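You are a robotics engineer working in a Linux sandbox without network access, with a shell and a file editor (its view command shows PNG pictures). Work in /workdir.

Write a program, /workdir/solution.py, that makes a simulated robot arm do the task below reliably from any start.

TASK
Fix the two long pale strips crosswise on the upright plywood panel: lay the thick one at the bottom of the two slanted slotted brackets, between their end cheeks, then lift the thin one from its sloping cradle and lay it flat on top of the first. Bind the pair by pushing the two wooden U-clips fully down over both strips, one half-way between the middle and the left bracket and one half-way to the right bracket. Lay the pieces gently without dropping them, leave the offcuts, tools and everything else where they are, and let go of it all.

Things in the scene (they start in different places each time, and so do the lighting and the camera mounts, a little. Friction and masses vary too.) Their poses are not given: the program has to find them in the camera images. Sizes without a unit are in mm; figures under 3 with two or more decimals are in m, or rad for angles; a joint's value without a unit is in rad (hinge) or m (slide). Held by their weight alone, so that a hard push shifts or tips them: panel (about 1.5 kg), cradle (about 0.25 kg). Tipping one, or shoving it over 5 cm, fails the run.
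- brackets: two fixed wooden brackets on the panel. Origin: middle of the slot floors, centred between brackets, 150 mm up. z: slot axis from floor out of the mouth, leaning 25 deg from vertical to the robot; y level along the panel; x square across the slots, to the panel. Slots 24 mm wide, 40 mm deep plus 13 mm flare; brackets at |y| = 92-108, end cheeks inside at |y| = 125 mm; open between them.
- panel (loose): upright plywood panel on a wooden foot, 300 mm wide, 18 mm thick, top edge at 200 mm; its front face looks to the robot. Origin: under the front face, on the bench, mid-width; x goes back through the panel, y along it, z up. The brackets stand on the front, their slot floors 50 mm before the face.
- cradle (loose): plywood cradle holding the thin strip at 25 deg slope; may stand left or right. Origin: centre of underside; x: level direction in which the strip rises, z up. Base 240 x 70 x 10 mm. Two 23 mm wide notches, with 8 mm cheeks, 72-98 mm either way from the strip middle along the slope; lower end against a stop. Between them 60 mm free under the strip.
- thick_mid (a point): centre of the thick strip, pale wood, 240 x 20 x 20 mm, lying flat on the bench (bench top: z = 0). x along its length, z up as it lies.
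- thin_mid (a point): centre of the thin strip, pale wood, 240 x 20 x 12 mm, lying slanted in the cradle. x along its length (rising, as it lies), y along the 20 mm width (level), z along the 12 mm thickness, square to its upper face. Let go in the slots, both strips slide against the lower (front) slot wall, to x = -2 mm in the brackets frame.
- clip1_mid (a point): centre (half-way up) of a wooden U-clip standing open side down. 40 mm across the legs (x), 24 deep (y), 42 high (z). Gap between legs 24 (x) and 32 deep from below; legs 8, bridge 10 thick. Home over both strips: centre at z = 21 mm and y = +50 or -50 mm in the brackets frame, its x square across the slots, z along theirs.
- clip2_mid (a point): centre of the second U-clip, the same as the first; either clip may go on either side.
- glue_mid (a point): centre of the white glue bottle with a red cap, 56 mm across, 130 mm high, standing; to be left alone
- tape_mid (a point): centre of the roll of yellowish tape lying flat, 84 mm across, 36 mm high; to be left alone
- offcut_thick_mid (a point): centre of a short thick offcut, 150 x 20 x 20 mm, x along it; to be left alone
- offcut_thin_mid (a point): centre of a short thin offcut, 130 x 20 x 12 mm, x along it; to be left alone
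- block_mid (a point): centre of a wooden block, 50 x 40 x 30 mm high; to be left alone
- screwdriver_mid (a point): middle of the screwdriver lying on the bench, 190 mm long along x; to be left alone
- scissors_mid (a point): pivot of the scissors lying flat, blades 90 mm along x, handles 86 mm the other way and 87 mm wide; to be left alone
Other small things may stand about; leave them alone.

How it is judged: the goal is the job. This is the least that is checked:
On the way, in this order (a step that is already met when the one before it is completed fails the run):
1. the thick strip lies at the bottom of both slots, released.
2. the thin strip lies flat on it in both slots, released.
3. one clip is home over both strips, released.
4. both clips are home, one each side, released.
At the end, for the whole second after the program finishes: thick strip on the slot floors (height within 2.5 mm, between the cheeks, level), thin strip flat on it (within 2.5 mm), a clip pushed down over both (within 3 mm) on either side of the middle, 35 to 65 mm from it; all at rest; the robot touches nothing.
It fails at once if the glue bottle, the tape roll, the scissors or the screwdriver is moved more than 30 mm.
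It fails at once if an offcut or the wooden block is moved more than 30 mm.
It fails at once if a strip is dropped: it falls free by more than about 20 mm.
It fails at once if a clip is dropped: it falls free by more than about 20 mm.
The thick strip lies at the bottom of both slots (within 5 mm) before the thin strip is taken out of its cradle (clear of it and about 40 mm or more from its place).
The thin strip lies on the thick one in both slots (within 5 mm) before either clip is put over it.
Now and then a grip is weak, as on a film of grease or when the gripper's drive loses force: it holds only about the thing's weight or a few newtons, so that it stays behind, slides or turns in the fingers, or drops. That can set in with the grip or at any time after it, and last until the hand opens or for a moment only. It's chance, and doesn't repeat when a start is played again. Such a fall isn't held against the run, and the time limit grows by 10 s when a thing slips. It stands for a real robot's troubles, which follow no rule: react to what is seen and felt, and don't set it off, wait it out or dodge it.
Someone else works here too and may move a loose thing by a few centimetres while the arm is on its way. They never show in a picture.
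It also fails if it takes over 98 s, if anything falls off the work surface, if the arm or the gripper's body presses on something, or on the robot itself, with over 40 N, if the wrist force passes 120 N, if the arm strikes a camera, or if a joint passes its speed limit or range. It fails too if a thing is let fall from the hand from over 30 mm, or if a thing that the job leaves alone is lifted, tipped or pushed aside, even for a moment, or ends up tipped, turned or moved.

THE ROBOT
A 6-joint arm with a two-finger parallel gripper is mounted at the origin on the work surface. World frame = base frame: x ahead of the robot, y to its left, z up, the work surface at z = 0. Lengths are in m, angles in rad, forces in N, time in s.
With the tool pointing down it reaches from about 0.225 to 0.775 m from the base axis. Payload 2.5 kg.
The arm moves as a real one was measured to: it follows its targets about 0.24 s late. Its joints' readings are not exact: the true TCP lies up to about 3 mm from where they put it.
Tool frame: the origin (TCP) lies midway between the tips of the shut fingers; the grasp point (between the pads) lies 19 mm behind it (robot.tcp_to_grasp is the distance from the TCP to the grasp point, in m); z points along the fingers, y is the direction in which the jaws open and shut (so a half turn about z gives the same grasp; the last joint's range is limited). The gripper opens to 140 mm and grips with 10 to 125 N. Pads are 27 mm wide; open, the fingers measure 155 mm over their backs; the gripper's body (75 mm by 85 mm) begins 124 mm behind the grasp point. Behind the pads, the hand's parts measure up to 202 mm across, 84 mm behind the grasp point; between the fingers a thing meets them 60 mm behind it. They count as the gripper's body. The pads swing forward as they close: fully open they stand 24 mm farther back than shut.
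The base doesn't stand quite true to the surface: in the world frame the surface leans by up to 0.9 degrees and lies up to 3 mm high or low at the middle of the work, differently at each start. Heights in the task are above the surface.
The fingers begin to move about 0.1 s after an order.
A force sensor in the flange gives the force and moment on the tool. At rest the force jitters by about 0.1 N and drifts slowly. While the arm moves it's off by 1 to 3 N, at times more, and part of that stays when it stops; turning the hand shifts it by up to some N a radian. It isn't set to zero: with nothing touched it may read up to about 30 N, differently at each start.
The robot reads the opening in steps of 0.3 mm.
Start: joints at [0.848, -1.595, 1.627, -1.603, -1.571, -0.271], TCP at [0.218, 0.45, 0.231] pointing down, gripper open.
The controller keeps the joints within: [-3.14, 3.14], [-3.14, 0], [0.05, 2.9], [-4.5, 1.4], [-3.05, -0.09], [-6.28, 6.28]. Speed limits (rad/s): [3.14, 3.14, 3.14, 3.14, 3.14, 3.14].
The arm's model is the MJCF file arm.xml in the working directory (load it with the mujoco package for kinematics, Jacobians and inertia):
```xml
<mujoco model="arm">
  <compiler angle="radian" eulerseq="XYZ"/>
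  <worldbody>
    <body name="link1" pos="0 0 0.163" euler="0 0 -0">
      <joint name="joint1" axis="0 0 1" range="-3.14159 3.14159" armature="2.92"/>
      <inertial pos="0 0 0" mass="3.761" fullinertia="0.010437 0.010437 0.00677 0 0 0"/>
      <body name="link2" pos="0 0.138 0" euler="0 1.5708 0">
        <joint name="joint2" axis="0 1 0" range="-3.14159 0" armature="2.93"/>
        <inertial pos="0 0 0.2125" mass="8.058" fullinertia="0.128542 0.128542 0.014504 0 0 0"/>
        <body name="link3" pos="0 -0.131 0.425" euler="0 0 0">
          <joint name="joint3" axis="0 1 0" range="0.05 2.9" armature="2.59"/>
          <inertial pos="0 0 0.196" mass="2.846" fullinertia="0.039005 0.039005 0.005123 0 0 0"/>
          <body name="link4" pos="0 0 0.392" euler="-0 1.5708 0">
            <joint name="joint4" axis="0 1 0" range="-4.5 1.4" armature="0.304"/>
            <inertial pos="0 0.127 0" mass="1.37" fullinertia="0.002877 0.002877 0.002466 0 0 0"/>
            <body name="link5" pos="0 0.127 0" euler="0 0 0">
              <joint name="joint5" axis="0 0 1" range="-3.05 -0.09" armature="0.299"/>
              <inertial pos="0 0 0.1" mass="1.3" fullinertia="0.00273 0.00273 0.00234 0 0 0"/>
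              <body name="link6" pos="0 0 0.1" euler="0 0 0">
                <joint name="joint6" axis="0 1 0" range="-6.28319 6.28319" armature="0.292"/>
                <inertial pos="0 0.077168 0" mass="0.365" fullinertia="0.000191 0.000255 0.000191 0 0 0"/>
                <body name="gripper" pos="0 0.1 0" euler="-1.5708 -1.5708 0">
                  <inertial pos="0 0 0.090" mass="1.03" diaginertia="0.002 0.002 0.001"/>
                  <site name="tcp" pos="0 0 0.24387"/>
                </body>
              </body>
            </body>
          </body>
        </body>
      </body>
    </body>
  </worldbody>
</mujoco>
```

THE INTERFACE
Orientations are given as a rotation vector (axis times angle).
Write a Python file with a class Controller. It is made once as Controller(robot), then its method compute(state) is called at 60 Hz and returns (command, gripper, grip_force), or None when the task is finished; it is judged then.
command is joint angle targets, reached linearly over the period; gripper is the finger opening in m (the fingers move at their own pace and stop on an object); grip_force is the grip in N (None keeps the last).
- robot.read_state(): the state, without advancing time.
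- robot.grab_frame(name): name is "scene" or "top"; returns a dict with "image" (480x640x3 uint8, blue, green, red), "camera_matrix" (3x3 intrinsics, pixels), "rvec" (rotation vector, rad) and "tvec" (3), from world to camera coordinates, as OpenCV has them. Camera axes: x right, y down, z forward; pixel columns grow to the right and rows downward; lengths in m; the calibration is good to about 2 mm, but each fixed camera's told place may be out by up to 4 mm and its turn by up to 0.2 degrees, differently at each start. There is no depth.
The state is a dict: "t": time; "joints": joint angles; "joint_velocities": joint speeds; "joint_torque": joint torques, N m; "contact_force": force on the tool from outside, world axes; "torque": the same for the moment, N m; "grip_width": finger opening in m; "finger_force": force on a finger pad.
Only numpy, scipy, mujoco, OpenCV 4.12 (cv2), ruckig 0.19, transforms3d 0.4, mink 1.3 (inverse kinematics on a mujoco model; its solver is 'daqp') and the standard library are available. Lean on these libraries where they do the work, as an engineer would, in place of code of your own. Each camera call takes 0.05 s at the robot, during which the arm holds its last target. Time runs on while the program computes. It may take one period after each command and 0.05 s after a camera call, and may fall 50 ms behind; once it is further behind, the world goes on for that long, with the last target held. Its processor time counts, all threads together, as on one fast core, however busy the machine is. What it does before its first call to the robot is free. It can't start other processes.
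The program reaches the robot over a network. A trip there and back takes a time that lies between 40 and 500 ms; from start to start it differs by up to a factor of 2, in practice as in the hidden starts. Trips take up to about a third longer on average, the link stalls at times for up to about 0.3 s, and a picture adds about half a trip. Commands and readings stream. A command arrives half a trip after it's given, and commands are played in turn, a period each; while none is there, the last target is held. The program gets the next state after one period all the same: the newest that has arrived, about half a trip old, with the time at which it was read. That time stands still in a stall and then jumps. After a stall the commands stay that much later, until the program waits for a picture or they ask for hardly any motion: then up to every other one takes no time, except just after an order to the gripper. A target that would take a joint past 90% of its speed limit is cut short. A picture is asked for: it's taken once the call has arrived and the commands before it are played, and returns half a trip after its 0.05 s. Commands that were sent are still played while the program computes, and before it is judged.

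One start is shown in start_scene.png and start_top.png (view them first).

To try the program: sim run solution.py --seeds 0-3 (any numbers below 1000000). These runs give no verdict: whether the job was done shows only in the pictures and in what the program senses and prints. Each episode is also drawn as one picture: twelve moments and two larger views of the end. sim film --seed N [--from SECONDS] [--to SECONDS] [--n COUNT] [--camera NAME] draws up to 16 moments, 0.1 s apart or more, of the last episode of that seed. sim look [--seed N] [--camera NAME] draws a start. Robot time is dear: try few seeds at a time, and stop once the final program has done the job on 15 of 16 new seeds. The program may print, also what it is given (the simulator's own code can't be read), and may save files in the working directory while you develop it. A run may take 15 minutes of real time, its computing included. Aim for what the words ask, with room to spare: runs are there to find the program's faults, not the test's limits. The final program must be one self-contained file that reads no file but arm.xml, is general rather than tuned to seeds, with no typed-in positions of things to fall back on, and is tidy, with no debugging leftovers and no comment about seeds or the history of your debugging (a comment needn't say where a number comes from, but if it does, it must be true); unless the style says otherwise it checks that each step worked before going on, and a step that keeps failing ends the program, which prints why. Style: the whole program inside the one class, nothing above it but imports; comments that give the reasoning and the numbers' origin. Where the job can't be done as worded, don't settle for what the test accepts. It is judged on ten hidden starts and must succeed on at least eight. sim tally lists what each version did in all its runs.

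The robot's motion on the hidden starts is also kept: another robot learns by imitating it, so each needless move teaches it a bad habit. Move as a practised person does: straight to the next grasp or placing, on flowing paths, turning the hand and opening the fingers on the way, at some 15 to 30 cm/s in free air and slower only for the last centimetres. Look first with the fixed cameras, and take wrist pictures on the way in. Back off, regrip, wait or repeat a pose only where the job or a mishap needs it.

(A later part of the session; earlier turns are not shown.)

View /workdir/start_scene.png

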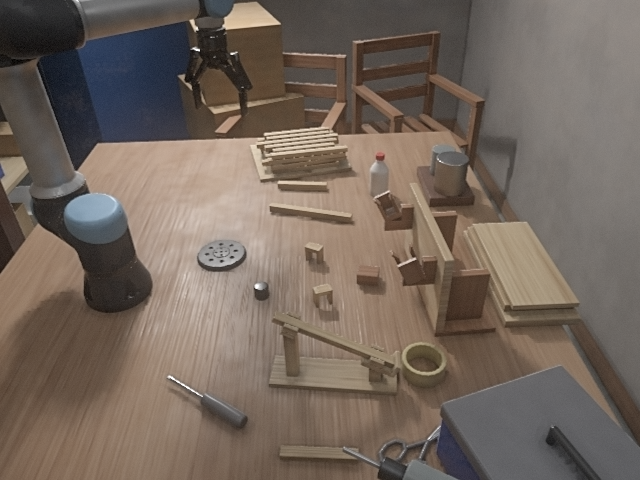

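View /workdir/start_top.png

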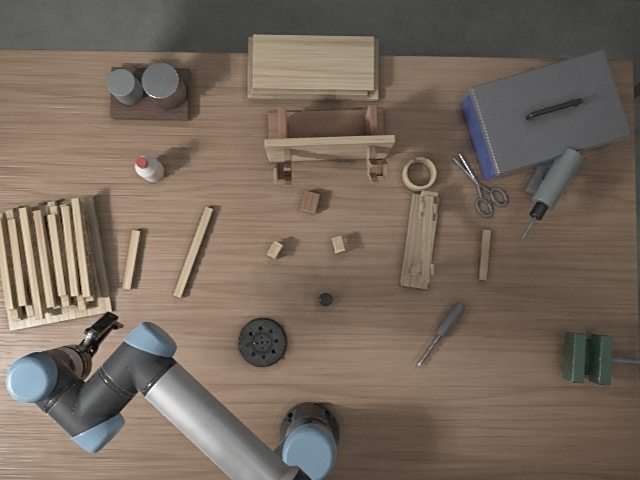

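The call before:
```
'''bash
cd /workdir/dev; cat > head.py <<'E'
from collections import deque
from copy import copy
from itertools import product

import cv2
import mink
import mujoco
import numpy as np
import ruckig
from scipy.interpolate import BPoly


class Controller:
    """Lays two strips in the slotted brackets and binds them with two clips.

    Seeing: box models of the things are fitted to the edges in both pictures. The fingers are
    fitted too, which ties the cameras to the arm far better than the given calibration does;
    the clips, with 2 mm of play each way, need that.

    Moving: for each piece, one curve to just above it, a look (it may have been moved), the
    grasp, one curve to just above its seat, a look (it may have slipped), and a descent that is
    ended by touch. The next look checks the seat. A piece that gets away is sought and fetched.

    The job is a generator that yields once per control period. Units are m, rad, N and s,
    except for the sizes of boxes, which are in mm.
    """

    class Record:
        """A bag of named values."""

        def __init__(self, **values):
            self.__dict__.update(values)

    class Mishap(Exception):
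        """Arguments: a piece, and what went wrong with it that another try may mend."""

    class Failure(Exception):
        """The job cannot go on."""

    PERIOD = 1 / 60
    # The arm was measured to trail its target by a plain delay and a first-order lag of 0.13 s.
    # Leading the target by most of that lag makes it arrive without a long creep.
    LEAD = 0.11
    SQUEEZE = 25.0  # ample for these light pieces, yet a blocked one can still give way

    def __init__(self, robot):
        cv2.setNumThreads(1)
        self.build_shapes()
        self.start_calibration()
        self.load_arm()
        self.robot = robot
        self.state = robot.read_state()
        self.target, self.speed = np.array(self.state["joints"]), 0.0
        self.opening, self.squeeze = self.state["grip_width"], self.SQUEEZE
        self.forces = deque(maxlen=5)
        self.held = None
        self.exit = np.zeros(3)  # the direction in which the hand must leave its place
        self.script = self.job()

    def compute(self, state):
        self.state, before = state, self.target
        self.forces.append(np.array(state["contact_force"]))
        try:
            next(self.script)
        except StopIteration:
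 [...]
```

        return self.pose(self.MIDDLE + e[:3], e[3:]) @ self.pose(-self.MIDDLE)

    def develop(self, name, frame):
        """Prepare a picture: brightness and colour channels, and a field that describes edges."""
        # Shadows change the brightness but hardly the hue, so colour is weighted up.
        mix = np.array([[0.2, 0.5, 0.3], [0, -2, 2], [-1.2, 1.2, 0]], np.float32)
        image = cv2.transform(frame["image"].astype(np.float32), mix)
        light = cv2.blur(image[..., 0], (15, 15)) + 20
        gx, gy = (cv2.Scharr(image, -1, *order, scale=1 / 32) for order in ((1, 0), (0, 1)))
        xx, yy, xy = (cv2.transform(g, np.ones((1, 3))) for g in (gx * gx, gy * gy, gx * gy))
        # Two channels hold the edge's doubled angle, the same whichever side is brighter; two
        # tell which side that is. Dividing by the strongest edge nearby makes faint and bold
        # edges count alike, down to the noise.
        scale = cv2.dilate(xx + yy, np.ones((3, 3))) + (0.04 * light) ** 2
        root = np.sqrt(scale)
        field = cv2.merge([(xx - yy) / scale, 2 * xy / scale, gx[..., 0] / root, gy[..., 0] / root])
        field -= cv2.blur(field, (21, 21))  # removes the bench's grain
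        return self.Record(image=image, light=light, field=field, K=frame["camera_matrix"],
                           told=np.linalg.inv(self.pose(frame["tvec"], frame["rvec"])),
                           errors=self.TOP if name == "top" else self.SCENE)

    def camera(self, view):
        """Projection matrix and place of a camera, with its estimated error taken out."""
        e, eye = self.errors[view.errors], view.told[:3, 3]
        T = self.pose(eye + e[:3], e[3:]) @ self.pose(-eye) @ view.told
        return view.K @ np.linalg.inv(T)[:3], T[:3, 3]

    @staticmethod
    def project(P, points):
        h = points @ P[:, :3].T + P[:, 3]
        return h[..., :2] / h[..., 2:]

    @staticmethod
    def in_sight(eye, points, solids):
        """Slab test of the lines from the eye to the points against boxes."""
        into, halves = solids
        start = (into[:, :3, :3] @ eye + into[:, :3, 3])[..., None]
        ray = into[:, :3, :3] @ (points - eye).T + 1e-12
        mid, reach = -start / ray, (halves[..., None] - 1e-4) / np.abs(ray)
        enter, leave = (mid - reach).max(1), (mid + reach).min(1)
        return ~((enter < leave) & (enter < 1)).any(0)

    def edges(self, view, body, solids):
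        """The edge segments of a body that a camera sees: in the world and in the picture."""
        P, eye = self.camera(view)
        T, shape = self.world(body), body.shape
        mids, spans = self.apply(T, shape.mids), shape.spans @ T[:3, :3].T
        uv = self.project(P, mids)
        half = self.project(P, mids + spans) - uv
        length = np.linalg.norm(half, axis=1) + 1e-9
        normal = half[:, ::-1] * (1, -1) / length[:, None]
        # Pale wood lit from above: an edge is brighter on the side of a face that looks up.
        # Without this, a strip's lower edges and its shadow pass for the strip.
        faces = shape.faces @ T[:3, :3].T
        inward = -(faces[:, ::-1] * (faces[..., 2:] > 0.75)).sum(1)
        bright = np.sign(((self.project(P, mids + 0.001 * inward) - uv) * normal).sum(1).round(6))
        keep = self.in_sight(eye, mids, solids) & (length > 1.2)
        columns = dict(mids=mids, spans=spans, uv=uv, half=half, length=length, normal=normal,
                       bright=bright, votes=shape.votes)
        return self.Record(P=P, **{name: column[keep] for name, column in columns.items()})

    def sweep(self, field, P, mids, spans, bright, votes, shifts):
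        """Summed agreement of segments with an edge field, for each of the shifts."""
        d = self.project(P, mids + spans) - self.project(P, mids)
        a = np.arctan2(-d[:, 0], d[:, 1])  # of the normal
        wanted = votes * np.array([np.cos(2 * a), np.sin(2 * a),
                                   0.5 * bright * np.cos(a), 0.5 * bright * np.sin(a)])
        h = (mids @ P[:, :3].T + P[:, 3]).astype(np.float32)
        g = (shifts @ P[:, :3].T).astype(np.float32)
        u, v, w = (g[:, k, None] + h[:, k] for k in range(3))
        seen = cv2.remap(field, u / w, v / w, cv2.INTER_LINEAR)
        return seen.reshape(len(shifts), -1) @ wanted.T.astype(np.float32).ravel()

    def rectangles(self, top, size, height, area, yaws, count):
        """Best (x, y, yaw) of a level rectangle of this size and height in the top picture."""
        field = cv2.GaussianBlur(top.field, (0, 0), 0.8)
        P = self.camera(top)[0] @ self.bench()
        sides = [((t * size[0], s * size[1] / 2, 0), (s * 1e-3, 0, 0))
                 for s in (-1, 1) for t in np.linspace(-0.42, 0.42, 6)]
        sides += [((s * size[0] / 2, t * size[1], 0), (0, -s * 1e-3, 0))
                  for s in (-1, 1) for t in (-0.25, 0.25)]
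        mids, spans = np.array(sides).transpose(1, 0, 2)
        xs, ys = (np.arange(*span, 0.004) for span in area)
        shifts, scores = self.lattice(xs, ys, 0), []
        for yaw in yaws:
            T = self.pose((0, 0, height), (0, 0, yaw))
            # The sides run clockwise seen from above, so their normals point outward.
            scores.append(self.sweep(field, P, self.apply(T, mids), spans @ T[:3, :3].T, -1, 1, shifts))
        best, turn = np.max(scores, 0), np.argmax(scores, 0)
        peaks = np.flatnonzero(best == cv2.dilate(best.reshape(len(xs), -1), np.ones((7, 7))).ravel())
        return [(*shifts[i, :2], yaws[turn[i]]) for i in peaks[np.argsort(-best[peaks])[:count]]]

    def search(self, views, body, others, shifts, turns):
        """Give a body the shift and turn (world axes) at which its edges agree best.

        Leaves the mean agreement in its `score`."""
        solids, T = self.solids([body, *others]), self.world(body)
        seen = [self.edges(view, body, solids) for view in views]
        scores = np.zeros((len(turns), len(shifts)), np.float32)
        for row, turn in zip(scores, turns):
            R = self.pose(turn=turn)[:3, :3]
            for view, e in zip(views, seen):
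                if len(e.mids):
                    row += self.sweep(view.field, e.P, (e.mids - T[:3, 3]) @ R.T + T[:3, 3],
                                      e.spans @ R.T, e.bright, e.votes, shifts)
        # A place well away from the expected one has to be clearly better.
        size = np.abs(body.shape.mids).max()
        away = np.hypot(np.linalg.norm(shifts, axis=1), size * np.linalg.norm(turns, axis=1)[:, None])
        i, j = np.unravel_index((scores * (1 - 0.1 * np.tanh(away / 0.008))).argmax(), scores.shape)
        moved = self.pose(T[:3, 3] + shifts[j], turns[i]) @ self.pose(-T[:3, 3]) @ T
        body.local = body.local @ np.linalg.inv(T) @ moved
        # A mostly hidden place must not win on the strength of a few chance edges.
        body.score = scores[i, j] / max(sum(e.votes.sum() for e in seen), 0.6 * body.shape.votes.sum())

    def slide(self, views, body, others, reach, swing):
        """Search over shifts along the bench and turns on it, in steps of about a pixel."""
        grid, R = self.within(reach, 0.0022), self.bench()[:3, :3]
        shifts = self.lattice(grid, grid, 0) @ R.T
        for twin in (other for other in others if other.shape is body.shape):
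            apart = np.linalg.norm(self.world(body)[:3, 3] + shifts - self.world(twin)[:3, 3], axis=1)
            shifts = shifts[apart >= min(0.025, apart.max())]
        turns = self.within(swing, 0.0025 / np.abs(body.shape.mids).max())
        self.search(views, body, others, shifts, turns[:, None] * R[:, 2])

    def detect(self, views, kind, rest, area, others, count, outline=None, ends=1, swing=np.pi / 2):
        """Places on the bench where a thing may lie in the pose `rest`, the likeliest first.

        Its `outline` (size, middle), a level rectangle, is sought from above at yaws within
        +-swing; each one found is then scored with the whole shape, turned `ends` ways."""
        if outline is None:
            extent = np.ptp(self.apply(rest, self.shapes[kind].corners), axis=0)
            outline = extent[:2], (0, 0, extent[2])
        size, middle = outline
        step = 0.007 / max(size)
        places = self.rectangles(views[0], size, middle[2], area, self.within(swing, step), count)
        found = []
        for (x, y, yaw), k in product(places, range(ends)):
            place = self.pose((x, y, 0), (0, 0, yaw + 2 * np.pi * k / ends))
            body = self.body(kind, place @ self.pose((-middle[0], -middle[1], 0)) @ rest)
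            self.slide(views, body, others, 0.006, step)
            if not self.overlaps(body, others):
                found.append(body)
        return sorted(found, key=lambda body: -body.score)

    def match(self, view, e, reach):
        """For each segment: the offset (px) of the real edge, a weight, and whether it's crowded."""
        step, rows = 0.25, np.arange(len(e.uv))
        offsets = self.within(1.5 * reach + 2.5, step)
        at = (e.uv[:, None, None] + np.linspace(-0.8, 0.8, 5)[:, None, None] * e.half[:, None, None]
              + offsets[:, None] * e.normal[:, None, None]).astype(np.float32)
        colour = cv2.remap(view.image, at.reshape(-1, len(offsets), 2), None, cv2.INTER_CUBIC)
        colour = colour.reshape(len(rows), 5, -1, 3).mean(1)
        light = cv2.remap(view.light, e.uv[:, None].astype(np.float32), None, cv2.INTER_NEAREST) + 1
        offsets, contrast = offsets[2:-2], np.linalg.norm(colour[:, 4:] - colour[:, :-4], axis=2) / light
        # All segments are first shifted together, so that none takes its neighbour's edge.
        shifts = self.lattice(self.within(reach, 0.5), self.within(reach, 0.5), 0)[:, :2]
        index = np.rint((shifts @ e.normal.T - offsets[0]) / step).astype(int)
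        evened = contrast / (cv2.dilate(contrast, np.ones((1, 17))) + 0.05)
        total = evened[rows, index].mean(1) - 0.02 * (shifts ** 2).sum(1) / (reach ** 2 + 1)
        away = offsets[1:-1] - (e.normal @ shifts[total.argmax()])[:, None]
        left, mid, right = contrast[:, :-2], contrast[:, 1:-1], contrast[:, 2:]
        merit = mid * np.exp(-0.5 * away ** 2) * ((mid > left) & (mid >= right) & (np.abs(away) < 1.5))
        k = merit.argmax(1)
        a, b, c = left[rows, k], mid[rows, k], right[rows, k]
        offset = offsets[k + 1] + step * (a - c) / np.minimum(2 * (a - 2 * b + c), -1e-9)
        weight = (merit[rows, k] > 0) * b ** 2 / (b ** 2 + 0.06 ** 2)
        # Parallel edges under 2.5 px apart blur into one, which lies on neither.
        gap = e.uv[None] - e.uv[:, None]
        across = np.abs(np.einsum("ijk,ik->ij", gap, e.normal))
        along = np.abs(np.einsum("ijk,ik->ij", gap, e.half)) / e.length[:, None]
        crowded = ((np.abs(e.normal @ e.normal.T) > 0.95) & (across > 0.3) & (across < 2.5)
                   & (along < 1.5 * e.length[:, None])).any(1)
        return np.where(weight > 0, offset, 0), weight, crowded

    @staticmethod
    def twists(R, centre):
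        """World motions (v, w) for unit shifts along and turns about the axes R at a centre."""
        return np.block([[R, np.cross(centre, R.T).T], [np.zeros((3, 3)), R]])

    def motions(self, body, bodies):
        """How each unknown of a fit moves a body: its own pose, and that of all that carries it."""
        motion = np.zeros((6, 24 + 6 * len(bodies)))
        if body.parent is not None:
            motion = self.motions(body.parent, bodies)
        elif body.joints is not None:
            self.tool_pose(body.joints)
            motion[:, self.JOINTS] = np.c_[np.cross(self.data.xanchor, self.data.xaxis), self.data.xaxis].T
        else:
            motion[:, self.BENCH] = self.twists(np.eye(3), self.MIDDLE)
        if body in bodies:
            T, k = self.world(body), 24 + 6 * bodies.index(body)
            motion[:, k:k + 6] = self.twists(T[:3, :3], T[:3, 3])
        return motion

    def fit(self, views, bodies, others, reaches=(2, 1, 0), learn=True):
        """Gauss-Newton fit of the bodies' poses, and of the calibration, to the edges seen.

        Each round looks `reach` px around. Leaves in each body its `support`: the share of its
        edges that are found where they should be."""
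        prior = np.diag(np.r_[np.zeros(24), np.concatenate([b.slack for b in bodies]) ** -2.0])
        prior[:24, :24] = np.linalg.inv(self.error_cov) * (1 if learn else 1e4)
        errors, origins, x = self.errors, [b.local for b in bodies], np.zeros(len(prior))
        for reach in reaches:
            solids = self.solids([*bodies, *others])
            rows = [(np.zeros((0, len(x))), [], [], [], [])]
            for (i, body), view in product(enumerate(bodies), views):
                e = self.edges(view, body, solids)
                if len(e.mids) >= 3:
                    motion = self.motions(body, bodies)
                    motion[:, view.errors] = -self.twists(np.eye(3), view.told[:3, 3])
                    # Pixels along the normal per metre that the segment moves.
                    pull = e.normal @ e.P[:2, :3] - (e.normal * e.uv).sum(1)[:, None] * e.P[2, :3]
                    pull /= (e.mids @ e.P[2, :3] + e.P[2, 3])[:, None]
                    rows.append((np.c_[pull, np.cross(e.mids, pull)] @ motion,
                                 *self.match(view, e, reach), np.full(len(pull), i)))
            J, offset, weight, crowded, owner = (np.concatenate(column) for column in zip(*rows))
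            trust = weight * np.where(crowded, 0.15, 1) / 0.5 ** 2  # an edge is taken as good to 0.5 px
            miss = np.zeros(len(J))
            for _ in range(4):  # Cauchy weights drop shadows and grain that were taken for edges
                w = trust / (1 + (miss / 0.5) ** 2)
                H = prior + J.T @ (J * w[:, None])
                step = np.linalg.solve(H, J.T @ (w * offset) - prior @ x)
                miss = offset - J @ step
            x += step
            if learn:
                self.errors = errors + x[:24]
            for i, body in enumerate(bodies):
                body.local = origins[i] @ self.pose(*x[24 + 6 * i:30 + 6 * i].reshape(2, 3))
                found = (weight * np.exp(-0.5 * (miss / 0.6) ** 2))[owner == i]
                body.support = found.sum() / (len(found) + 2)
        if learn:
            self.error_cov = np.linalg.inv(H)[:24, :24]
E
cat > see.py <<'E'
    # ------------------------------------------------------------------ keeping track of things

    UP = np.array([0.0, 0.0, 1.0])

    def things(self, but=None):
        return [b for b in (self.panel, self.cradle, *self.pieces, *self.bystanders) if b is not but]

    def slots(self):
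        return self.world(self.panel) @ self.brackets

    def hand(self):
        """The fingers as a body to fit, with the rest of the robot as screens."""
        joints = np.array(self.state["joints"])
        fingers, screens = self.gripper(self.state["grip_width"])
        to_tool = np.linalg.inv(self.tool_pose(joints))
        for link, extents in {"link2": ((-55, 55), (-60, 60), (-60, 485)),
                              "link3": ((-40, 40), (-45, 45), (-55, 430)),
                              "link4": ((-38, 38), (0, 165), (-50, 45)),
                              "link5": ((-38, 38), (-40, 40), (0, 135))}.items():
            T = self.pose(self.data.body(link).xpos)
            T[:3, :3] = self.data.body(link).xmat.reshape(3, 3)
            screens.append(self.box(*extents, to_tool @ T))
        # Only the length of the fingers is in any doubt; other errors are the calibration's.
        return self.Record(shape=self.shape(fingers, 0.01, screens, pale=False), local=np.eye(4),
                           parent=None, joints=joints, slack=np.array([1, 1, 7, 1, 1, 1]) * 1e-4)

    def pictures(self):
        frames = {name: self.robot.grab_frame(name) for name in ("top", "scene")}
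        self.state = self.robot.read_state()
        # Let the calibration give a little each time, since it is only right locally.
        camera = [3e-4] * 3 + [1e-4] * 3
        self.error_cov += np.diag(np.square(camera + camera + [0] * 6 + [2e-4] * 6))
        return [self.develop(name, frame) for name, frame in frames.items()], self.hand()

    def survey(self):
        """Find everything on the part of the bench that lies before the robot."""
        views, hand = self.pictures()

        def best(name, found):
            if not found or found[0].score < self.SEEN:
                raise self.Failure(f"the {name} is not to be seen")
            return found[0]

        # The panel faces the robot. Being large, it also brings the two cameras to agree.
        self.panel = best("panel", self.detect(
            views[:1], "panel", np.eye(4), ((0.5, 0.9), (-0.25, 0.25)), [hand], 5,
            outline=((0.018, 0.3), (0.009, 0, 0.2)), swing=0.7))
        self.fit(views, [self.panel], [hand], reaches=(5, 2, 1))
        known, area = [hand, self.panel], ((0.3, self.panel.local[0, 3] - 0.04), (-0.42, 0.42))
        self.cradle = self.body("cradle", best("cradle", self.detect(
            views, "full cradle", np.eye(4), area, known, 8,
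            outline=((0.24, 0.07), (0, 0, 0.01)), ends=2)).local)
        thin = self.body("thin strip", self.notches, self.cradle)
        known += [self.cradle, thin]

        def lying(kind, count):
            return self.detect(views, kind, self.resting(kind, self.UP), area, known, count)

        thick = best("thick strip", lying("thick strip", 10))
        known.append(thick)
        found = lying("clip", 25)
        clips = [best("clip", found)]
        clips.append(best("second clip", [
            c for c in found if np.linalg.norm((c.local - clips[0].local)[:3, 3]) > 0.025]))
        known += clips
        # Of the things to leave alone, the block is near the clips and the bottle is tall.
        self.bystanders = [b for b in lying("block", 25)[:1] if b.score > self.SEEN]
        self.bystanders += self.bottles(views[0])

        # The left clip goes on first: the scene camera, on the right, then has a free view of each.
        self.pieces = [thick, thin, *sorted(clips, key=lambda clip: -clip.local[1, 3])]
        homes = [self.pose((-0.002, 0, z), (0, 0, np.pi / 2)) for z in (0.01, 0.026)]
        homes += [self.pose((-0.002, y, 0.021)) for y in (0.05, -0.05)]
        for piece, home in zip(self.pieces, homes):
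            piece.home, piece.done, piece.checked, piece.tries = home, False, False, 0
            piece.last_rest = copy(piece)
        self.fit(views, [self.panel, self.cradle, *self.pieces], [hand])
        self.free_spots = [clip.local[:2, 3] for clip in clips]
        self.earlier = views

    def bottles(self, top):
        """The glue bottle, known by its red cap, 130 mm up."""
        light, red, yellow = cv2.split(top.image)
        cap = ((red > 0.75 * light + 15) & (yellow < 10)).astype(np.uint8)
        _, _, stats, middles = cv2.connectedComponentsWithStats(cap)
        P, eye = self.camera(top)
        rays = [np.linalg.solve(P[:, :3], (*uv, 1))
                for uv, area in zip(middles[1:], stats[1:, cv2.CC_STAT_AREA]) if area > 20]
        return [self.body("bottle", self.pose(eye + ray * (0.13 - eye[2]) / ray[2])) for ray in rays]

    SEEN = 0.22  # least score for a thing to count as found
    SUPPORTED = 0.4  # least support for a fitted pose to be believed

    def look(self, wanted):
        """Take pictures and update the poses that matter now: the `wanted` piece's, the panel's
        and those of the pieces on it. Raises a Mishap if the piece last let go is not seated."""
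        views, hand = self.pictures()
        self.slide(views, self.panel, [hand, *self.things(self.panel)], 0.004, 0)
        if self.panel.score < self.SEEN:
            self.slide(views, self.panel, [hand, *self.things(self.panel)], 0.05, 0.15)
        self.fit(views, [hand, self.panel], self.things(self.panel), reaches=(3, 1))
        bodies = [hand, self.panel, *(p for p in self.pieces if p.done or p is wanted)]
        if wanted.parent is self.cradle:
            bodies.append(self.cradle)

        for body in bodies[2:]:
            others = [hand, *self.things(body)]
            if body is self.held:  # between the pads it can only slide, and turn about their axis
                body.parent, R, size = hand, self.world(hand)[:3, :3], np.abs(body.shape.mids).max()
                shifts = self.lattice(self.within(0.005 + size / 5, 0.002), 0, self.within(0.016, 0.002))
                turns = self.within(0.6, 0.003 / size)[:, None] * R[:, 1]
                self.search(views, body, others, shifts @ R.T, turns)
            elif body.flat:  # it may have been moved a few centimetres
                self.slide(views, body, others, 0.055, 0.25)
            elif body.done and not body.checked:
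                self.search_seat(views, body, others)
        self.fit(views, bodies, [b for b in self.things() if b not in bodies], reaches=(1, 1, 0))

        for piece in self.pieces:
            if piece.done and not piece.checked:
                piece.done = piece.checked = self.seated(piece)
                if not piece.done:
                    raise self.Mishap(piece, "is not seen to lie in its seat")
        return views

    def search_seat(self, views, piece, others):
        """Look for a piece in its seat, or caught above it, perhaps by one end."""
        R = self.slots()[:3, :3]
        shifts = self.lattice(self.within(0.004, 0.002), self.within(0.024, 0.003), np.arange(0, 0.05, 0.002))
        self.search(views, piece, others, shifts @ R.T, self.within(0.24, 0.03)[:, None] * R[:, 0])

    def seat_error(self, piece):
        """The piece's place relative to its seat, in the brackets' axes."""
        return (np.linalg.inv(self.slots()) @ self.world(piece) - piece.home)[:3, 3]

    def seated(self, piece):
        """Whether it is seen in its seat, and level. Caught on an edge, it would be 10 mm or
        more too high, so the limits can leave room for the error of seeing."""
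        limits = (0.005, 0.012 if piece.kind == "clip" else 0.007, 0.004)
        lean = self.world(piece)[:3, 2] @ self.slots()[:3, 1]
        return (piece.support > self.SUPPORTED and (np.abs(self.seat_error(piece)) < limits).all()
                and abs(lean) * np.abs(piece.shape.mids).max() < 0.004)

    def fallen_strips(self, views, piece, area, others):
        """Poses of a strip that may lie anyhow, also with an end up on something.

        A line in the top picture puts it in one plane through that camera; the other picture
        then tells its height and slope in this plane."""
        eye, found = self.camera(views[0])[1], []
        for x, y, yaw in self.rectangles(views[0], (0.23, 0.021), 0.02, area, self.within(np.pi / 2, 0.03), 8):
            for roll in (0, np.pi / 2) if piece.kind == "thin strip" else (0, np.pi / 4):
                place = self.pose((x, y, 0.01), (0, 0, yaw))
                body = self.body(piece.kind, place @ self.pose(turn=(roll, 0, 0)))
                along, ray = place[:3, 0], (eye - place[:3, 3]) / (eye[2] - 0.01)
                axis = np.cross(along, ray) / np.linalg.norm(np.cross(along, ray))
                shifts = self.lattice(self.within(0.04, 0.004), np.arange(-0.004, 0.2, 0.003), 0)
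                self.search(views, body, others[:1], shifts[:, :2] @ (along, ray),
                            self.within(0.9, 0.03)[:, None] * axis)
                for axis in range(3):
                    self.search(views, body, others, self.lattice(*[self.within(0.004, 0.002)] * 3),
                                self.within((0.6, 0.04, 0.04)[axis], (0.15, 0.01, 0.01)[axis])[:, None]
                                * self.world(body)[:3, axis])
                self.put(body, body.local, flat=False)
                found.append(body)
        return found

    def seek(self, piece, everywhere):
        """Find a piece again where it last rested or, if asked, everywhere. True if found."""
        views, hand = self.pictures()
        others = [hand, *self.things(piece)]
        self.slide(views, self.panel, [b for b in others if b is not self.panel], 0.03, 0.1)
        self.fit(views, [self.panel], [hand], learn=False)
        stayed = copy(piece.last_rest)
        if stayed.flat:
            self.slide(views, stayed, others, 0.03, 0.3)
        else:
            self.search(views, stayed, others, self.lattice(*[self.within(0.002, 0.002)] * 3), np.zeros((1, 3)))
        self.fit(views, [stayed], others, learn=False)
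        found = [stayed] if stayed.support > 0.5 and stayed.score > 0.35 else []
        if everywhere:
            # At a new place its edges are new: take away those seen before it was picked up.
            changes = [copy(view) for view in views]
            for change, before in zip(changes, self.earlier):
                change.field = change.field - 0.7 * before.field
            area = ((0.3, self.panel.local[0, 3] + 0.03), (-0.48, 0.48))
            if piece.kind == "clip":
                for top, ends in (((0, 0, 1), 1), ((0, 1, 0), 4), ((1, 0, 0), 2), ((0, 0, -1), 1)):
                    found += self.detect(changes, "clip", self.resting("clip", np.array(top, float)),
                                         area, others, 12, ends=ends)[:2]
            else:
                found += self.fallen_strips(changes, piece, area, others)
            found.append(self.body(piece.kind, self.brackets @ piece.home, self.panel))
            self.search_seat(changes, found[-1], others)
            for body in found:
                self.fit(views, [body], others, learn=False)
            found = [body for body in found if body.score > self.SEEN and body.support > self.SUPPORTED
                     and not self.overlaps(body, others[1:])]
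        if not found:
            return False
        body = max(found, key=lambda body: body.score + body.support)
        self.put(piece, body.local, body.parent, body.flat)
        piece.support = body.support
        self.settle(piece)
        piece.done = piece.checked = self.seated(piece)
        if piece.done:
            self.put(piece, np.linalg.inv(self.world(self.panel)) @ self.world(piece), self.panel)
        return True

    def settle(self, piece):
        """Name a strip's axes so that z is up if its symmetry allows; lay it flat if it nearly is."""
        if piece.kind == "clip":
            return
        rolls = np.arange(0, 2 * np.pi, np.pi / 2 if piece.kind == "thick strip" else np.pi)
        roll = max((self.pose(turn=(a, 0, 0)) for a in rolls), key=lambda R: (self.world(piece) @ R)[2, 2])
        piece.local = piece.local @ roll
        heights = self.heights(self.apply(self.world(piece), piece.shape.corners))
        if piece.parent is None and np.sort(heights)[3] < 0.005:
            up = piece.local[2, :3]
            rest = self.resting(piece.kind, np.round(up / np.abs(up).max() * 0.51))
            yaw = np.arctan2(piece.local[1, 0], piece.local[0, 0])
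            self.put(piece, self.pose((*piece.local[:2, 3], 0), (0, 0, yaw)) @ rest)

E
cat > mot.py <<'E'

    # ------------------------------------------------------------------ moving the arm

    def load_arm(self):
        self.model = mujoco.MjModel.from_xml_path("arm.xml")
        self.data = mujoco.MjData(self.model)
        self.solver = mink.Configuration(self.model)
        self.reach_task = mink.FrameTask("tcp", "site", position_cost=1.0, orientation_cost=0.3)
        self.limits = [mink.ConfigurationLimit(self.model)]

    def tool_pose(self, joints):
        """Where the tool really is at these joint readings, as far as the calibration knows."""
        self.data.qpos[:] = joints + self.errors[self.JOINTS]
        mujoco.mj_kinematics(self.model, self.data)
        T = self.pose(self.data.site_xpos[0])
        T[:3, :3] = self.data.site_xmat[0].reshape(3, 3)
        return T

    def aim(self, T):
        """Set the joint targets for a tool pose near the last one."""
        self.solver.update(self.target + self.errors[self.JOINTS])
        self.reach_task.set_target(mink.SE3.from_matrix(T))
        for _ in range(2):
            step = mink.solve_ik(self.solver, [self.reach_task], 1.0, "daqp", 1e-7, limits=self.limits)
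            self.solver.integrate_inplace(step, 1.0)
        self.target = self.solver.q - self.errors[self.JOINTS]

    def effort(self, T):
        """The turn that a tool pose takes, and a penalty for winding up the last joint."""
        turn = self.turn_between(self.tool_pose(self.target), T)
        return np.linalg.norm(turn) + 2 * max(0, abs(self.target[5] - turn[2]) - 4)

    def path(self, goal, via=(), turn_from=0.0, turn_until=0.95):
        """A Bezier curve from the present target to a tool pose, drawn toward the points `via`.

        The hand turns from `turn_from` metres along it until the share `turn_until` of it."""
        start = self.tool_pose(self.target)
        points = np.array([start[:3, 3], *via, goal[:3, 3]])
        curve = BPoly(points[:, None], [0, 1])(np.linspace(0, 1, 600))
        arc = np.r_[0, np.cumsum(np.linalg.norm(np.diff(curve, axis=0), axis=1) + 1e-9)]
        turn, begin = self.turn_between(start, goal), min(0.4, turn_from / arc[-1])

        def at(share):
            u = np.clip((share - begin) / (turn_until - begin), 0, 1)
            T = self.pose(turn=turn * u * u * (3 - 2 * u)) @ start
            T[:3, 3] = [np.interp(share * arc[-1], arc, column) for column in curve.T]
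            return T

        # The eased turn peaks at 1.5 times its mean rate.
        return self.Record(at=at, length=arc[-1], turn_rate=1.5 * np.linalg.norm(turn) / (turn_until - begin))

    def follow(self, path, speed, end_speed=0.0, stop=lambda: False):
        """Move along a path. Returns True if `stop` said so, and the arm has braked early."""
        length = max(path.length, speed * path.turn_rate / 1.6)  # turn at no more than 1.6 rad/s
        timer = ruckig.Ruckig(1, self.PERIOD)
        request, now = ruckig.InputParameter(1), ruckig.OutputParameter(1)
        request.current_velocity = [self.speed]
        request.target_position, request.target_velocity = [length], [end_speed]
        request.max_velocity, request.max_acceleration, request.max_jerk = [speed], [0.7], [5.0]
        stopped, result = False, ruckig.Result.Working
        while result == ruckig.Result.Working:
            result = timer.update(request, now)
            now.pass_to_input(request)
            self.aim(path.at(min(1, now.new_position[0] / length)))
            yield
            if not stopped and stop():
                stopped, result = True, ruckig.Result.Working
                request.control_interface = ruckig.ControlInterface.Velocity
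                request.target_velocity = [0.0]
                request.max_acceleration, request.max_jerk = [2.0], [25.0]
        self.speed = 0.0 if stopped else end_speed
        return stopped

    def travel(self, goal, entry, stop=lambda: False):
        """Go to a tool pose on the lowest clear curve: out along `self.exit`, in against `entry`."""
        start, end = self.tool_pose(self.target)[:3, 3], goal[:3, 3]
        distance = np.linalg.norm(end - start)
        # Two control points in line keep the first 15 mm or so straight.
        out, self.exit = min(0.05, 0.25 * distance) * self.exit, np.zeros(3)
        first = [start + out, start + 2 * out] if out.any() else []
        last = end + min(0.08, 0.25 * distance) * entry
        fingers, bulk = self.gripper(self.opening if self.held is None else self.state["grip_width"])
        points = np.concatenate([self.apply(T, self.lattice(*zip(-h, h))) for T, h in fingers + bulk[:1]])
        if self.held is not None:
            points = np.r_[points, self.apply(self.held.local, self.held.shape.mids[::2])]
        solids, shares = self.solids(self.things(self.held)), np.linspace(0, 1, 24)
        tried = []
        for arch in np.arange(0, 0.5, 0.06):  # up and toward the robot, away from the brackets
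            middle = (start + 2 * out + last) / 2 + arch * np.array([-0.4, 0, 0.9])
            path = self.path(goal, [*first, middle, last], 0.025 * len(first) / 2)
            spots = np.concatenate([self.apply(path.at(share), points) for share in shares])
            room = self.distances(spots, solids).reshape(len(shares), -1).min(1)
            # Keep 30 mm of room, also for a thing that is moved meanwhile; less toward the two
            # ends, where the way must come close.
            wanted = np.minimum(0.7 * room[0] + 0.2 * (path.length * shares - 0.025),
                                0.7 * room[-1] + 0.2 * (path.length * (1 - shares) - 0.025))
            tried.append(((room - np.minimum(0.03, wanted)).min(), path))
            if tried[-1][0] > -0.002:
                break
        return (yield from self.follow(max(tried, key=lambda t: t[0])[1], 0.28, stop=stop))

    def wait(self, seconds, until=lambda: False):
        for _ in range(round(seconds / self.PERIOD)):
            if until():
                return True
            yield
        return False

    def feel(self, direction):
        """Returns a function that tells the force gained since now, along a world direction."""
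        zero = np.mean(self.forces, 0)  # the sensor's offset changes with every move
        return lambda: (np.mean(list(self.forces)[-2:], 0) - zero) @ direction

    def room(self, T, opening, but):
        """The least distance of the hand at a tool pose from the bench and the other things."""
        fingers, bulk = self.gripper(opening)
        hand = self.Record(shape=self.shape(fingers + bulk, 0.04), local=np.linalg.inv(self.bench()) @ T,
                           parent=None, joints=None)
        ours = self.apply(T, np.r_[hand.shape.mids, hand.shape.corners])
        theirs = np.concatenate([self.apply(self.world(b), b.shape.mids) for b in self.things(but)])
        # The fingertips may come closer to the bench, whose height is well known.
        return min(self.distances(ours, self.solids(self.things(but))).min(),
                   self.distances(theirs, self.solids([hand])).min(), self.heights(ours).min() + 0.003)

    def usable(self, T, opening, piece):
        """Whether the hand can come in to a tool pose: within reach, not too flat, and clear."""
        wrist = np.linalg.norm((T[:3, 3] - 0.344 * T[:3, 2])[:2])
        return (0.24 < wrist < 0.77 and T[2, 2] < -0.55
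                and all(self.room(T @ self.pose((0, 0, -back)), opening, piece) > 0.004 for back in (0, 0.045)))
E
cat > job.py <<'E'

    # ------------------------------------------------------------------ the job

    def grips(self, piece):
        """All ways to take a piece as it lies, each with a cost.

        The usual grip is square to the top face, across a strip's width or a clip's legs: that
        centres the piece in the hand in the very direction in which its seat is tight. A piece
        that lies otherwise is set down first, with the direction `new_top` up."""
        T, clip = self.world(piece), piece.kind == "clip"
        extent, axes = np.ptp(piece.shape.corners, axis=0), np.eye(3)
        top = max([*axes[0 if clip else 1:], *-axes[0 if clip else 1:]], key=lambda a: T[2, :3] @ a)
        height = extent @ np.abs(top)
        for jaws in (a for a in (*axes, *-axes) if a @ top == 0 and (clip or a[0] == 0)):
            ready = top[2] == 1 and jaws[0 if clip else 1] != 0
            width, side = extent @ np.abs(jaws), np.cross(jaws, top)
            # How far the tips go under the top. On the thin strip they stay 2.5 mm short of its
            # underside, so as not to land on the thick one; on edge it is held high, to be rolled.
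            deep = (0.017 if height > 0.03 else 0.01) if clip else min(0.013, height - 0.0025) if ready else 0.008
            for lean, along, play in product(np.radians((0, 25, -25, 45, -45)),
                                             (0,) if clip else (0, 0.03, -0.03, 0.06, -0.06),
                                             (0.026 if clip else 0.034, 0.012)):
                back = np.cos(lean) * top + np.sin(lean) * side
                grip = self.pose((height / 2 - deep) * top + along * side)
                grip[:3, :3] = np.c_[np.cross(back, jaws), jaws, -back]
                cost, new_top = 2 * abs(lean) + 20 * abs(along) + 0.5 * (play < 0.02), None
                if not ready and not clip:
                    new_top = np.cos(0.75) * top + np.sin(0.75) * jaws  # on its corner: it falls flat
                elif not ready:
                    # Taken leaning 45 degrees one way and put down leaning the other way, a clip
                    # comes a quarter turn nearer to upright. Else it is only moved into the open.
                    turned = abs(lean) > 0.7 and np.sign(lean) * side[2] > top[2]
                    new_top, cost = (np.sign(lean) * side, cost + 3) if turned else (top, cost + 8)
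                yield self.Record(pose=T @ grip, width=width, opening=width + play, deep=deep,
                                  new_top=new_top, cost=cost)

    def best_grip(self, piece):
        grips = list(self.grips(piece))
        for grip in sorted(grips, key=lambda grip: grip.cost + 0.3 * self.effort(grip.pose)):
            if self.usable(grip.pose, grip.opening, piece):
                return grip
        raise self.Mishap(piece, "lies where the hand can't take it")

    def pick(self, piece):
        above = self.pose((0, 0, -0.045))
        grip = self.best_grip(piece)
        for _ in range(3):
            self.opening, aimed = grip.opening, grip.pose
            yield from self.travel(aimed @ above, -aimed[:3, 2])
            views = self.look(piece)
            if piece.support < self.SUPPORTED:
                raise self.Mishap(piece, "is not where it was")
            grip = self.best_grip(piece)
            if np.linalg.norm(self.turn_between(aimed, grip.pose)) < 0.3:
                break
        self.earlier, piece.last_rest = views, copy(piece)

        # Go slowly from where a finger could land on the piece: the arm is stiff and stops late.
        self.opening, up = grip.opening, -grip.pose[:3, 2]
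        near, felt = self.pose((grip.deep + 0.004) * up) @ grip.pose, self.feel(up)
        via = [grip.pose[:3, 3] + h * up for h in (0.042, 0.03)]
        self.exit = up
        if ((yield from self.follow(self.path(near, via, 0, 0.7), 0.1, 0.033, lambda: felt() > 8))
                or (yield from self.follow(self.path(grip.pose), 0.033, 0, lambda: felt() > 8))):
            yield from self.follow(self.path(grip.pose @ above), 0.15)
            raise self.Mishap(piece, "is not where the fingers went")
        self.opening = 0.0
        yield from self.wait(1.5, lambda: self.state["finger_force"] > 0.5 * self.SQUEEZE
                             or self.state["grip_width"] < grip.width + 0.0005)
        if abs(self.state["grip_width"] - grip.width) > 0.005:
            raise self.Mishap(piece, "was not caught by the fingers")

        self.put(piece, np.linalg.inv(grip.pose) @ self.world(piece), self.hand())
        self.loosen(piece, (0.003, 2e-4, 0.002, 0.005, 0.02, 0.003))
        self.held, self.grip = piece, grip

    def lost(self):
        """Watch the grip: squeeze harder if it is felt to sag. True once the piece is gone."""
        if self.state["finger_force"] < 0.4 * self.SQUEEZE:
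            self.sagging += 1
            if self.sagging > 8:  # longer than the force takes to build up
                self.squeeze = 2.5 * self.SQUEEZE
        return self.state["grip_width"] < self.grip.width - 0.006

    def check_grip(self):
        if self.lost():
            raise self.Mishap(self.held, "slipped out of the fingers")

    def seat_pose(self, piece, height=0.0, across=0.0):
        """The tool pose that holds the piece at this height over its seat."""
        if piece.kind != "clip":
            across += 0.0015  # clear of both walls; it slides to the front one when let go
        slots = self.slots()
        T = slots @ self.pose((across, 0, height)) @ piece.home
        outward = slots[:3, 1] * np.sign(piece.home[1, 3])
        # Either way round will do, but a hand that leans must lean away from the near bracket.
        return min((T @ self.pose(turn=(0, 0, yaw)) @ np.linalg.inv(piece.local) for yaw in (0, np.pi)),
                   key=lambda T: self.effort(T) + 30 * max(0, -T[:3, 2] @ outward - 0.3))

    def carry(self, piece, height):
        """Bring the piece over its seat and see how it lies in the hand."""
        for _ in range(3):
            yield from self.travel(self.seat_pose(piece, height), self.slots()[:3, 2], self.lost)
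            self.check_grip()
            self.look(piece)
            self.check_grip()
            goal, now = self.seat_pose(piece, height), self.tool_pose(self.target)
            if np.linalg.norm((goal - now)[:3, 3]) < 0.012 and self.effort(goal) - self.effort(now) < 0.15:
                return

    def lower(self, goal, up):
        """Let the held piece down to a tool pose until it is felt to bear. False if that came early."""
        creep, felt = 0.007, self.feel(up)
        near = self.pose(0.003 * up) @ goal
        height = (self.tool_pose(self.target) - goal)[:3, 3] @ up
        via = [goal[:3, 3] + (height - h) * up for h in (0.005, 0.016)]  # line up at once
        self.exit = up
        blocked = yield from self.follow(self.path(near, via, 0, 0.4), 0.06, creep,
                                         lambda: felt() > 7 or self.lost())
        if not blocked:
            # Touch is acted on some 0.25 s late, and the arm gives about 1 mm per 10 N: at a
            # creep the push ends near 15 N. In a weak grip the piece slides, and is never felt.
            felt = self.feel(up)
            for depth in np.arange(0, 0.009, creep * self.PERIOD)[1:]:
                self.aim(self.pose(-depth * up) @ near)
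                yield
                if felt() > 3.5 or self.lost():
                    break
        self.speed = 0.0
        self.check_grip()
        return not blocked and (self.tool_pose(self.state["joints"]) - goal)[:3, 3] @ up < 0.005

    def let_go(self, play):
        self.opening, self.squeeze = self.grip.width + play, self.SQUEEZE
        if not (yield from self.wait(2, lambda: self.state["grip_width"] > self.grip.width + 0.002)):
            raise self.Failure("the fingers do not open")
        self.held, self.exit = None, -self.tool_pose(self.target)[:3, 2]

    def place(self, piece):
        # The strips wait higher than the flares reach, the clips 20 mm over the strips.
        height = {"thick strip": 0.07, "thin strip": 0.05, "clip": 0.052}[piece.kind]
        for across in (0, 0, 0.0018, -0.0018):  # if it keeps catching, try a little to each side
            yield from self.carry(piece, height)
            if (yield from self.lower(self.seat_pose(piece, 0, across), self.slots()[:3, 2])):
                break
        else:
            raise self.Failure(f"the {piece.kind} does not go into its seat")
        yield from self.let_go(0.016)
        self.put(piece, self.brackets @ piece.home, self.panel)
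        piece.done, piece.checked = True, False

    def set_down(self, piece):
        """Put a fallen piece back on the bench in a pose from which it can be taken properly."""
        clip, top, ways = piece.kind == "clip", self.grip.new_top, []
        here = piece.last_rest.local
        if clip:
            spots = self.free_spots + [here[:2, 3]] * (here[2, :3] @ top < 0.5)
            yaws = np.arange(0, 2 * np.pi, np.pi / 6)
        else:
            spots, yaws = [here[:2, 3]], [np.arctan2(here[1, 0], here[0, 0])]
        for spot, yaw in product(spots, yaws):
            place = self.pose((*spot, 0), (0, 0, yaw))
            local = place @ self.resting(piece.kind, top)
            T = self.bench() @ local @ np.linalg.inv(piece.local)
            # If it still lies on its side, its bridge should point to the robot, where there's room.
            cost = self.effort(T) + 5 * np.linalg.norm(spot - here[:2, 3]) + 3 * clip * local[0, 2]
            ways.append((cost, T, local if clip else place @ self.resting(piece.kind, self.UP)))
        play = 0.016 if clip else 0.006
        for _, T, local in sorted(ways, key=lambda way: way[0]):
            if not clip or (self.usable(T, self.grip.width + play, piece)
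                            and not self.overlaps(self.body("clip", local), self.things(piece))):
                break
        else:
            raise self.Failure("there is no room to set the clip down")
        yield from self.travel(self.pose(0.03 * self.UP) @ T, self.UP, self.lost)
        self.check_grip()
        yield from self.wait(0.2)
        yield from self.lower(T, self.UP)
        yield from self.let_go(play)
        self.put(piece, local)
        piece.last_rest = copy(piece)

    def recover(self, piece):
        """Find a piece that got away, drawing the arm back for a clear view if need be."""
        slipped, self.held, self.squeeze = self.held is piece, None, self.SQUEEZE
        self.opening = max(self.opening, self.state["grip_width"] + 0.012)
        self.put(piece, piece.last_rest.local, piece.last_rest.parent, piece.last_rest.flat)
        piece.done = False
        if slipped:
            yield from self.wait(0.25)
            if self.seek(piece, everywhere=False):
                return
        # With the hand upright 0.26 m from the base, the arm hides nothing that it has worked on.
        now = self.tool_pose(self.target)
        back = self.pose(turn=np.cross(now[:3, 2], -self.UP)) @ now
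        back[:3, 3] = *(0.26 * now[:2, 3] / np.linalg.norm(now[:2, 3])), 0.22
        yield from self.travel(back, np.zeros(3))
        for _ in range(2):
            if self.seek(piece, everywhere=True):
                return
            yield from self.wait(0.5)
        raise self.Failure(f"the {piece.kind} can't be found")

    def job(self):
        self.survey()
        while True:
            piece = next((piece for piece in self.pieces if not piece.done), None)
            try:
                if piece is None:
                    if self.exit.any():
                        clear = self.pose(0.07 * self.exit) @ self.tool_pose(self.target)
                        self.exit = np.zeros(3)
                        yield from self.follow(self.path(clear), 0.2)
                    self.look(self.pieces[-1])
                    return
                piece.tries += 1
                if piece.tries > 6:
                    raise self.Failure(f"the {piece.kind} is still not in place after six tries")
                self.sagging = 0
                yield from self.pick(piece)
                yield from self.place(piece) if self.grip.new_top is None else self.set_down(piece)
            except self.Mishap as mishap:
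                piece, what = mishap.args
                print(f"The {piece.kind} {what}.")
                yield from self.recover(piece)
E
sed -i 's/body = self.Record(kind=kind, shape=self.shapes\[kind\], joints=None)/body = self.Record(kind=kind, shape=self.shapes[kind], joints=None, done=False)/' vis.py
cat > wrap.py <<'E'


_Base=Controller
import time,pickle
np.set_printoptions(precision=1,suppress=True,linewidth=200)
class Spy:
    def __init__(s,r,o): s.r=r;s.o=o;s.tcp_to_grasp=r.tcp_to_grasp
    def read_state(s): return s.r.read_state()
    def grab_frame(s,n):
        f=s.r.grab_frame(n);s.o._f[n]=f;return f
class Controller(_Base):
    def __init__(s,robot):
        s._f={};s._log=[];s._pics=[];s._tag='';s._msg=[];s._id='%06d'%(time.time_ns()//1000%1000000);s._n=0
        super().__init__(Spy(robot,s));print('log',s._id)
    def say(s,*a):
        m=' '.join(str(x) for x in ('%.1f'%s.state['t'],)+a).replace(' strip','');s._msg.append(m);print(m)
    def dump(s): pickle.dump(dict(log=s._log,pics=s._pics,msg=s._msg),open('/workdir/dev/data/r_%s.pkl'%s._id,'wb'))
    def compute(s,state):
        try: r=super().compute(state)
        except Exception: s.dump();raise
        if r is None: s.dump()
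        else:
            s._log.append((s._tag,dict(state),s.target.copy(),s.opening))
            if s.held is not None and s.sagging>8 and not s._n: s._n=1;s.say('SAG',s._tag)
            if s.held is None: s._n=0
        return r
    def snap(s,tag):
        s._pics.append(dict(tag=tag,frames=dict(s._f),state=dict(s.state),errors=s.errors.copy(),cov=s.error_cov.copy(),things=[(b.kind,s.world(b)) for b in s.things()]))
    def survey(s):
        super().survey();s.snap('survey');s.say('survey',*['%s %.2f'%(b.kind,getattr(b,'support',0)) for b in s.things()])
    def look(s,w):
        W=s.world(w);l0=w.local;t=time.process_time()
        try: return super().look(w)
        finally:
            t=time.process_time()-t;s.snap(s._tag)
            d=(w.local-l0)[:3,3] if s.held is w else (s.world(w)-W)[:3,3]
            rot=np.degrees(s.turn_between(l0,w.local))
            s.say('#%d'%(len(s._pics)-1),s._tag,'cpu%.2f'%t,'pan %.2f/%.2f'%(s.panel.score,s.panel.support),'%.2f/%.2f'%(getattr(w,'score',0),w.support),'d',d*1000,rot,*['| %s %.2f %s'%(p.kind,p.support,s.seat_error(p)*1000) for p in s.pieces if p.parent is s.panel][-2:])
    def seek(s,p,everywhere):
        t=time.process_time();r=super().seek(p,everywhere);s.snap('seek');W=s.world(p)
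        s.say('#%d'%(len(s._pics)-1),'seek',p.kind,everywhere,r,'cpu%.2f'%(time.process_time()-t),'%.2f'%p.support,W[:3,3]*1000,'up',W[2,:3],'flat',p.flat,'done',p.done);s.dump();return r
    def pick(s,p):
        s._tag='pick '+p.kind
        yield from super().pick(p)
        if s.grip.cost: s.say('grip cost %.1f'%s.grip.cost,s.grip.new_top,s.grip.pose[:3,2])
        s._tag='carry '+p.kind
    def recover(s,p):
        s.say('RECOVER from',s._tag);s._tag='recover';yield from super().recover(p)
    def lower(s,goal,up):
        p=s.held;s._tag='lower '+p.kind;n=len(s._log);r=yield from super().lower(goal,up)
        S=s.slots();L=s._log[n:]
        M=np.array([(l[1]['torque']-L[0][1]['torque'])@S[:3,:3] for l in L]);F=np.array([(l[1]['contact_force']-L[0][1]['contact_force'])@S[:3,:3] for l in L])
        k=max(5,len(L)-15)
        s.say('   lower',r,'gap %.1f'%((s.tool_pose(s.state['joints'])-goal)[:3,3]@up*1000),'My %.2f..%.2f'%(M[:k,1].min(),M[:k,1].max()),'Fz %.1f %.1f'%(F[:k,2].max(),F[-1,2]))
        s._tag='after '+p.kind
        return r
E
sh build.sh; cat > t2.py <<'E'
from lib import *
class R:
    def __init__(s,d): s.d=d
    def read_state(s): return s.d['state']
    def grab_frame(s,n): return s.d[n]
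for i in range(24):
    c=Controller(R(load(i)));t=time.time();sc=[];det=c.detect
    def spy(*a,**k):
        r=det(*a,**k);sc.append(np.array([b.score for b in r[:3 if a[1]=='clip' else 2]]));return r
    c.detect=spy;c.survey()
    print(i,*sc,*[(b.local[:2,3]*1000).round().astype(int) for b in c.things() if b.parent is None],round(time.time()-t,2))
E
OMP_NUM_THREADS=1 python t2.py
python - <<'E'
from lib import *
P=run('002679')['pics'];k0=P[0]['things'][2][1]
P=P[1];P['things']=[(k+' strip' if k in('thick','thin') else k,W) for k,W in P['things']]
c,B,V=restore(P);b=c.body('thick strip',np.linalg.inv(c.bench())@k0);c.slide(V,b,[c.hand()],.055,.25);print((c.world(b)-k0)[:3,3]*1000,b.score)
# polarity of the rectangle outline
Pm=c.camera(V[0])[0];m=np.array([[.5,.01,0]]);d=c.project(Pm,m+[1e-3,0,0])-c.project(Pm,m);print(np.c_[d[:,1],-d[:,0]],c.project(Pm,m+[0,1e-3,0])-c.project(Pm,m))
E
```

```text
0 [0.33 0.08] [0.45 0.17] [0.87 0.55] [0.59 0.57 0.29] [0.4  0.25] [691  50] [ 470 -305] [454 292] [456  63] [451 -74] [576   4] [656 428] 1.19
1 [0.4  0.09] [0.4  0.18] [0.7  0.42] [0.57 0.55 0.23] [0.38 0.29] [690  28] [ 457 -284] [461 278] [479  77] [480 -49] [574  14] [649 434] 1.2
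2 [0.41 0.12] [0.37 0.17] [0.69 0.45] [0.54 0.53 0.29] [0.4  0.21] [697  29] [453 278] [ 443 -275] [466  87] [452 -63] [576   8] [626 400] 1.27
3 [0.34 0.07] [0.42 0.18] [0.66 0.41] [0.66 0.55 0.36] [0.36 0.29] [684 -16] [ 488 -278] [466 307] [463  65] [443 -82] [572   2] [639 414] 1.22
4 [0.37 0.06] [0.38 0.13] [0.67 0.48] [0.66 0.58 0.2 ] [0.34 0.21] [671 -29] [485 290] [ 483 -296] [441  49] [ 448 -105] [578   0] [643 439] 1.19
5 [0.37 0.11] [0.37 0.19] [0.62 0.41] [0.61 0.52 0.25] [0.33 0.29] [706   2] [ 482 -288] [468 287] [475  58] [476 -65] [572  -8] [620 424] 1.26
6 [0.36 0.08] [0.33 0.19] [0.78 0.49] [0.61 0.57 0.28] [0.39 0.2 ] [679   2] [464 294] [ 464 -303] [466  72] [471 -68] [574 -18] [613 443] 1.07
7 [0.36 0.07] [0.39 0.21] [0.66 0.46] [0.58 0.5  0.25] [0.43 0.19] [687  49] [489 286] [ 448 -291] [467  85] [449 -85] [582  10] [636 427] 1.08
8 [0.36 0.09] [0.4  0.16] [0.67 0.47] [0.51 0.45 0.27] [0.4  0.21] [694  39] [ 480 -292] [453 305] [470  86] [445 -70] [580 -16] [633 422] 1.0
9 [0.42 0.09] [0.38 0.18] [0.7  0.49] [0.58 0.51 0.3 ] [0.37 0.23] [708 -19] [480 310] [ 443 -290] [471  68] [473 -43] [584  -4] [616 418] 1.09
10 [0.37 0.07] [0.44 0.18] [0.69 0.42] [0.62 0.53 0.23] [0.48 0.24] [712 -28] [ 465 -270] [468 278] [473  56] [477 -88] [580   6] [648 408] 1.17
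11 [0.38 0.05] [0.39 0.19] [0.73 0.51] [0.64 0.5  0.19] [0.42 0.25] [670 -18] [ 483 -281] [442 302] [463  93] [453 -74] [578 -12] [645 403] 1.04
Traceback (most recent call last):
  File "/workdir/dev/t2.py", line 10, in <module>
    c.detect=spy;c.survey()
                 ~~~~~~~~^^
  File "<string>", line 527, in survey
  File "<string>", line 518, in best
lib.Controller.Failure: the cradle is not to be seen
Traceback (most recent call last):
  File "<stdin>", line 4, in <module>
  File "/workdir/dev/lib.py", line 42, in restore
    B=[c.body(k,np.linalg.inv(c.bench())@W,c.FLAT) for k,W in P['things']]
                                           ^^^^^^
AttributeError: 'Controller' object has no attribute 'FLAT'
```

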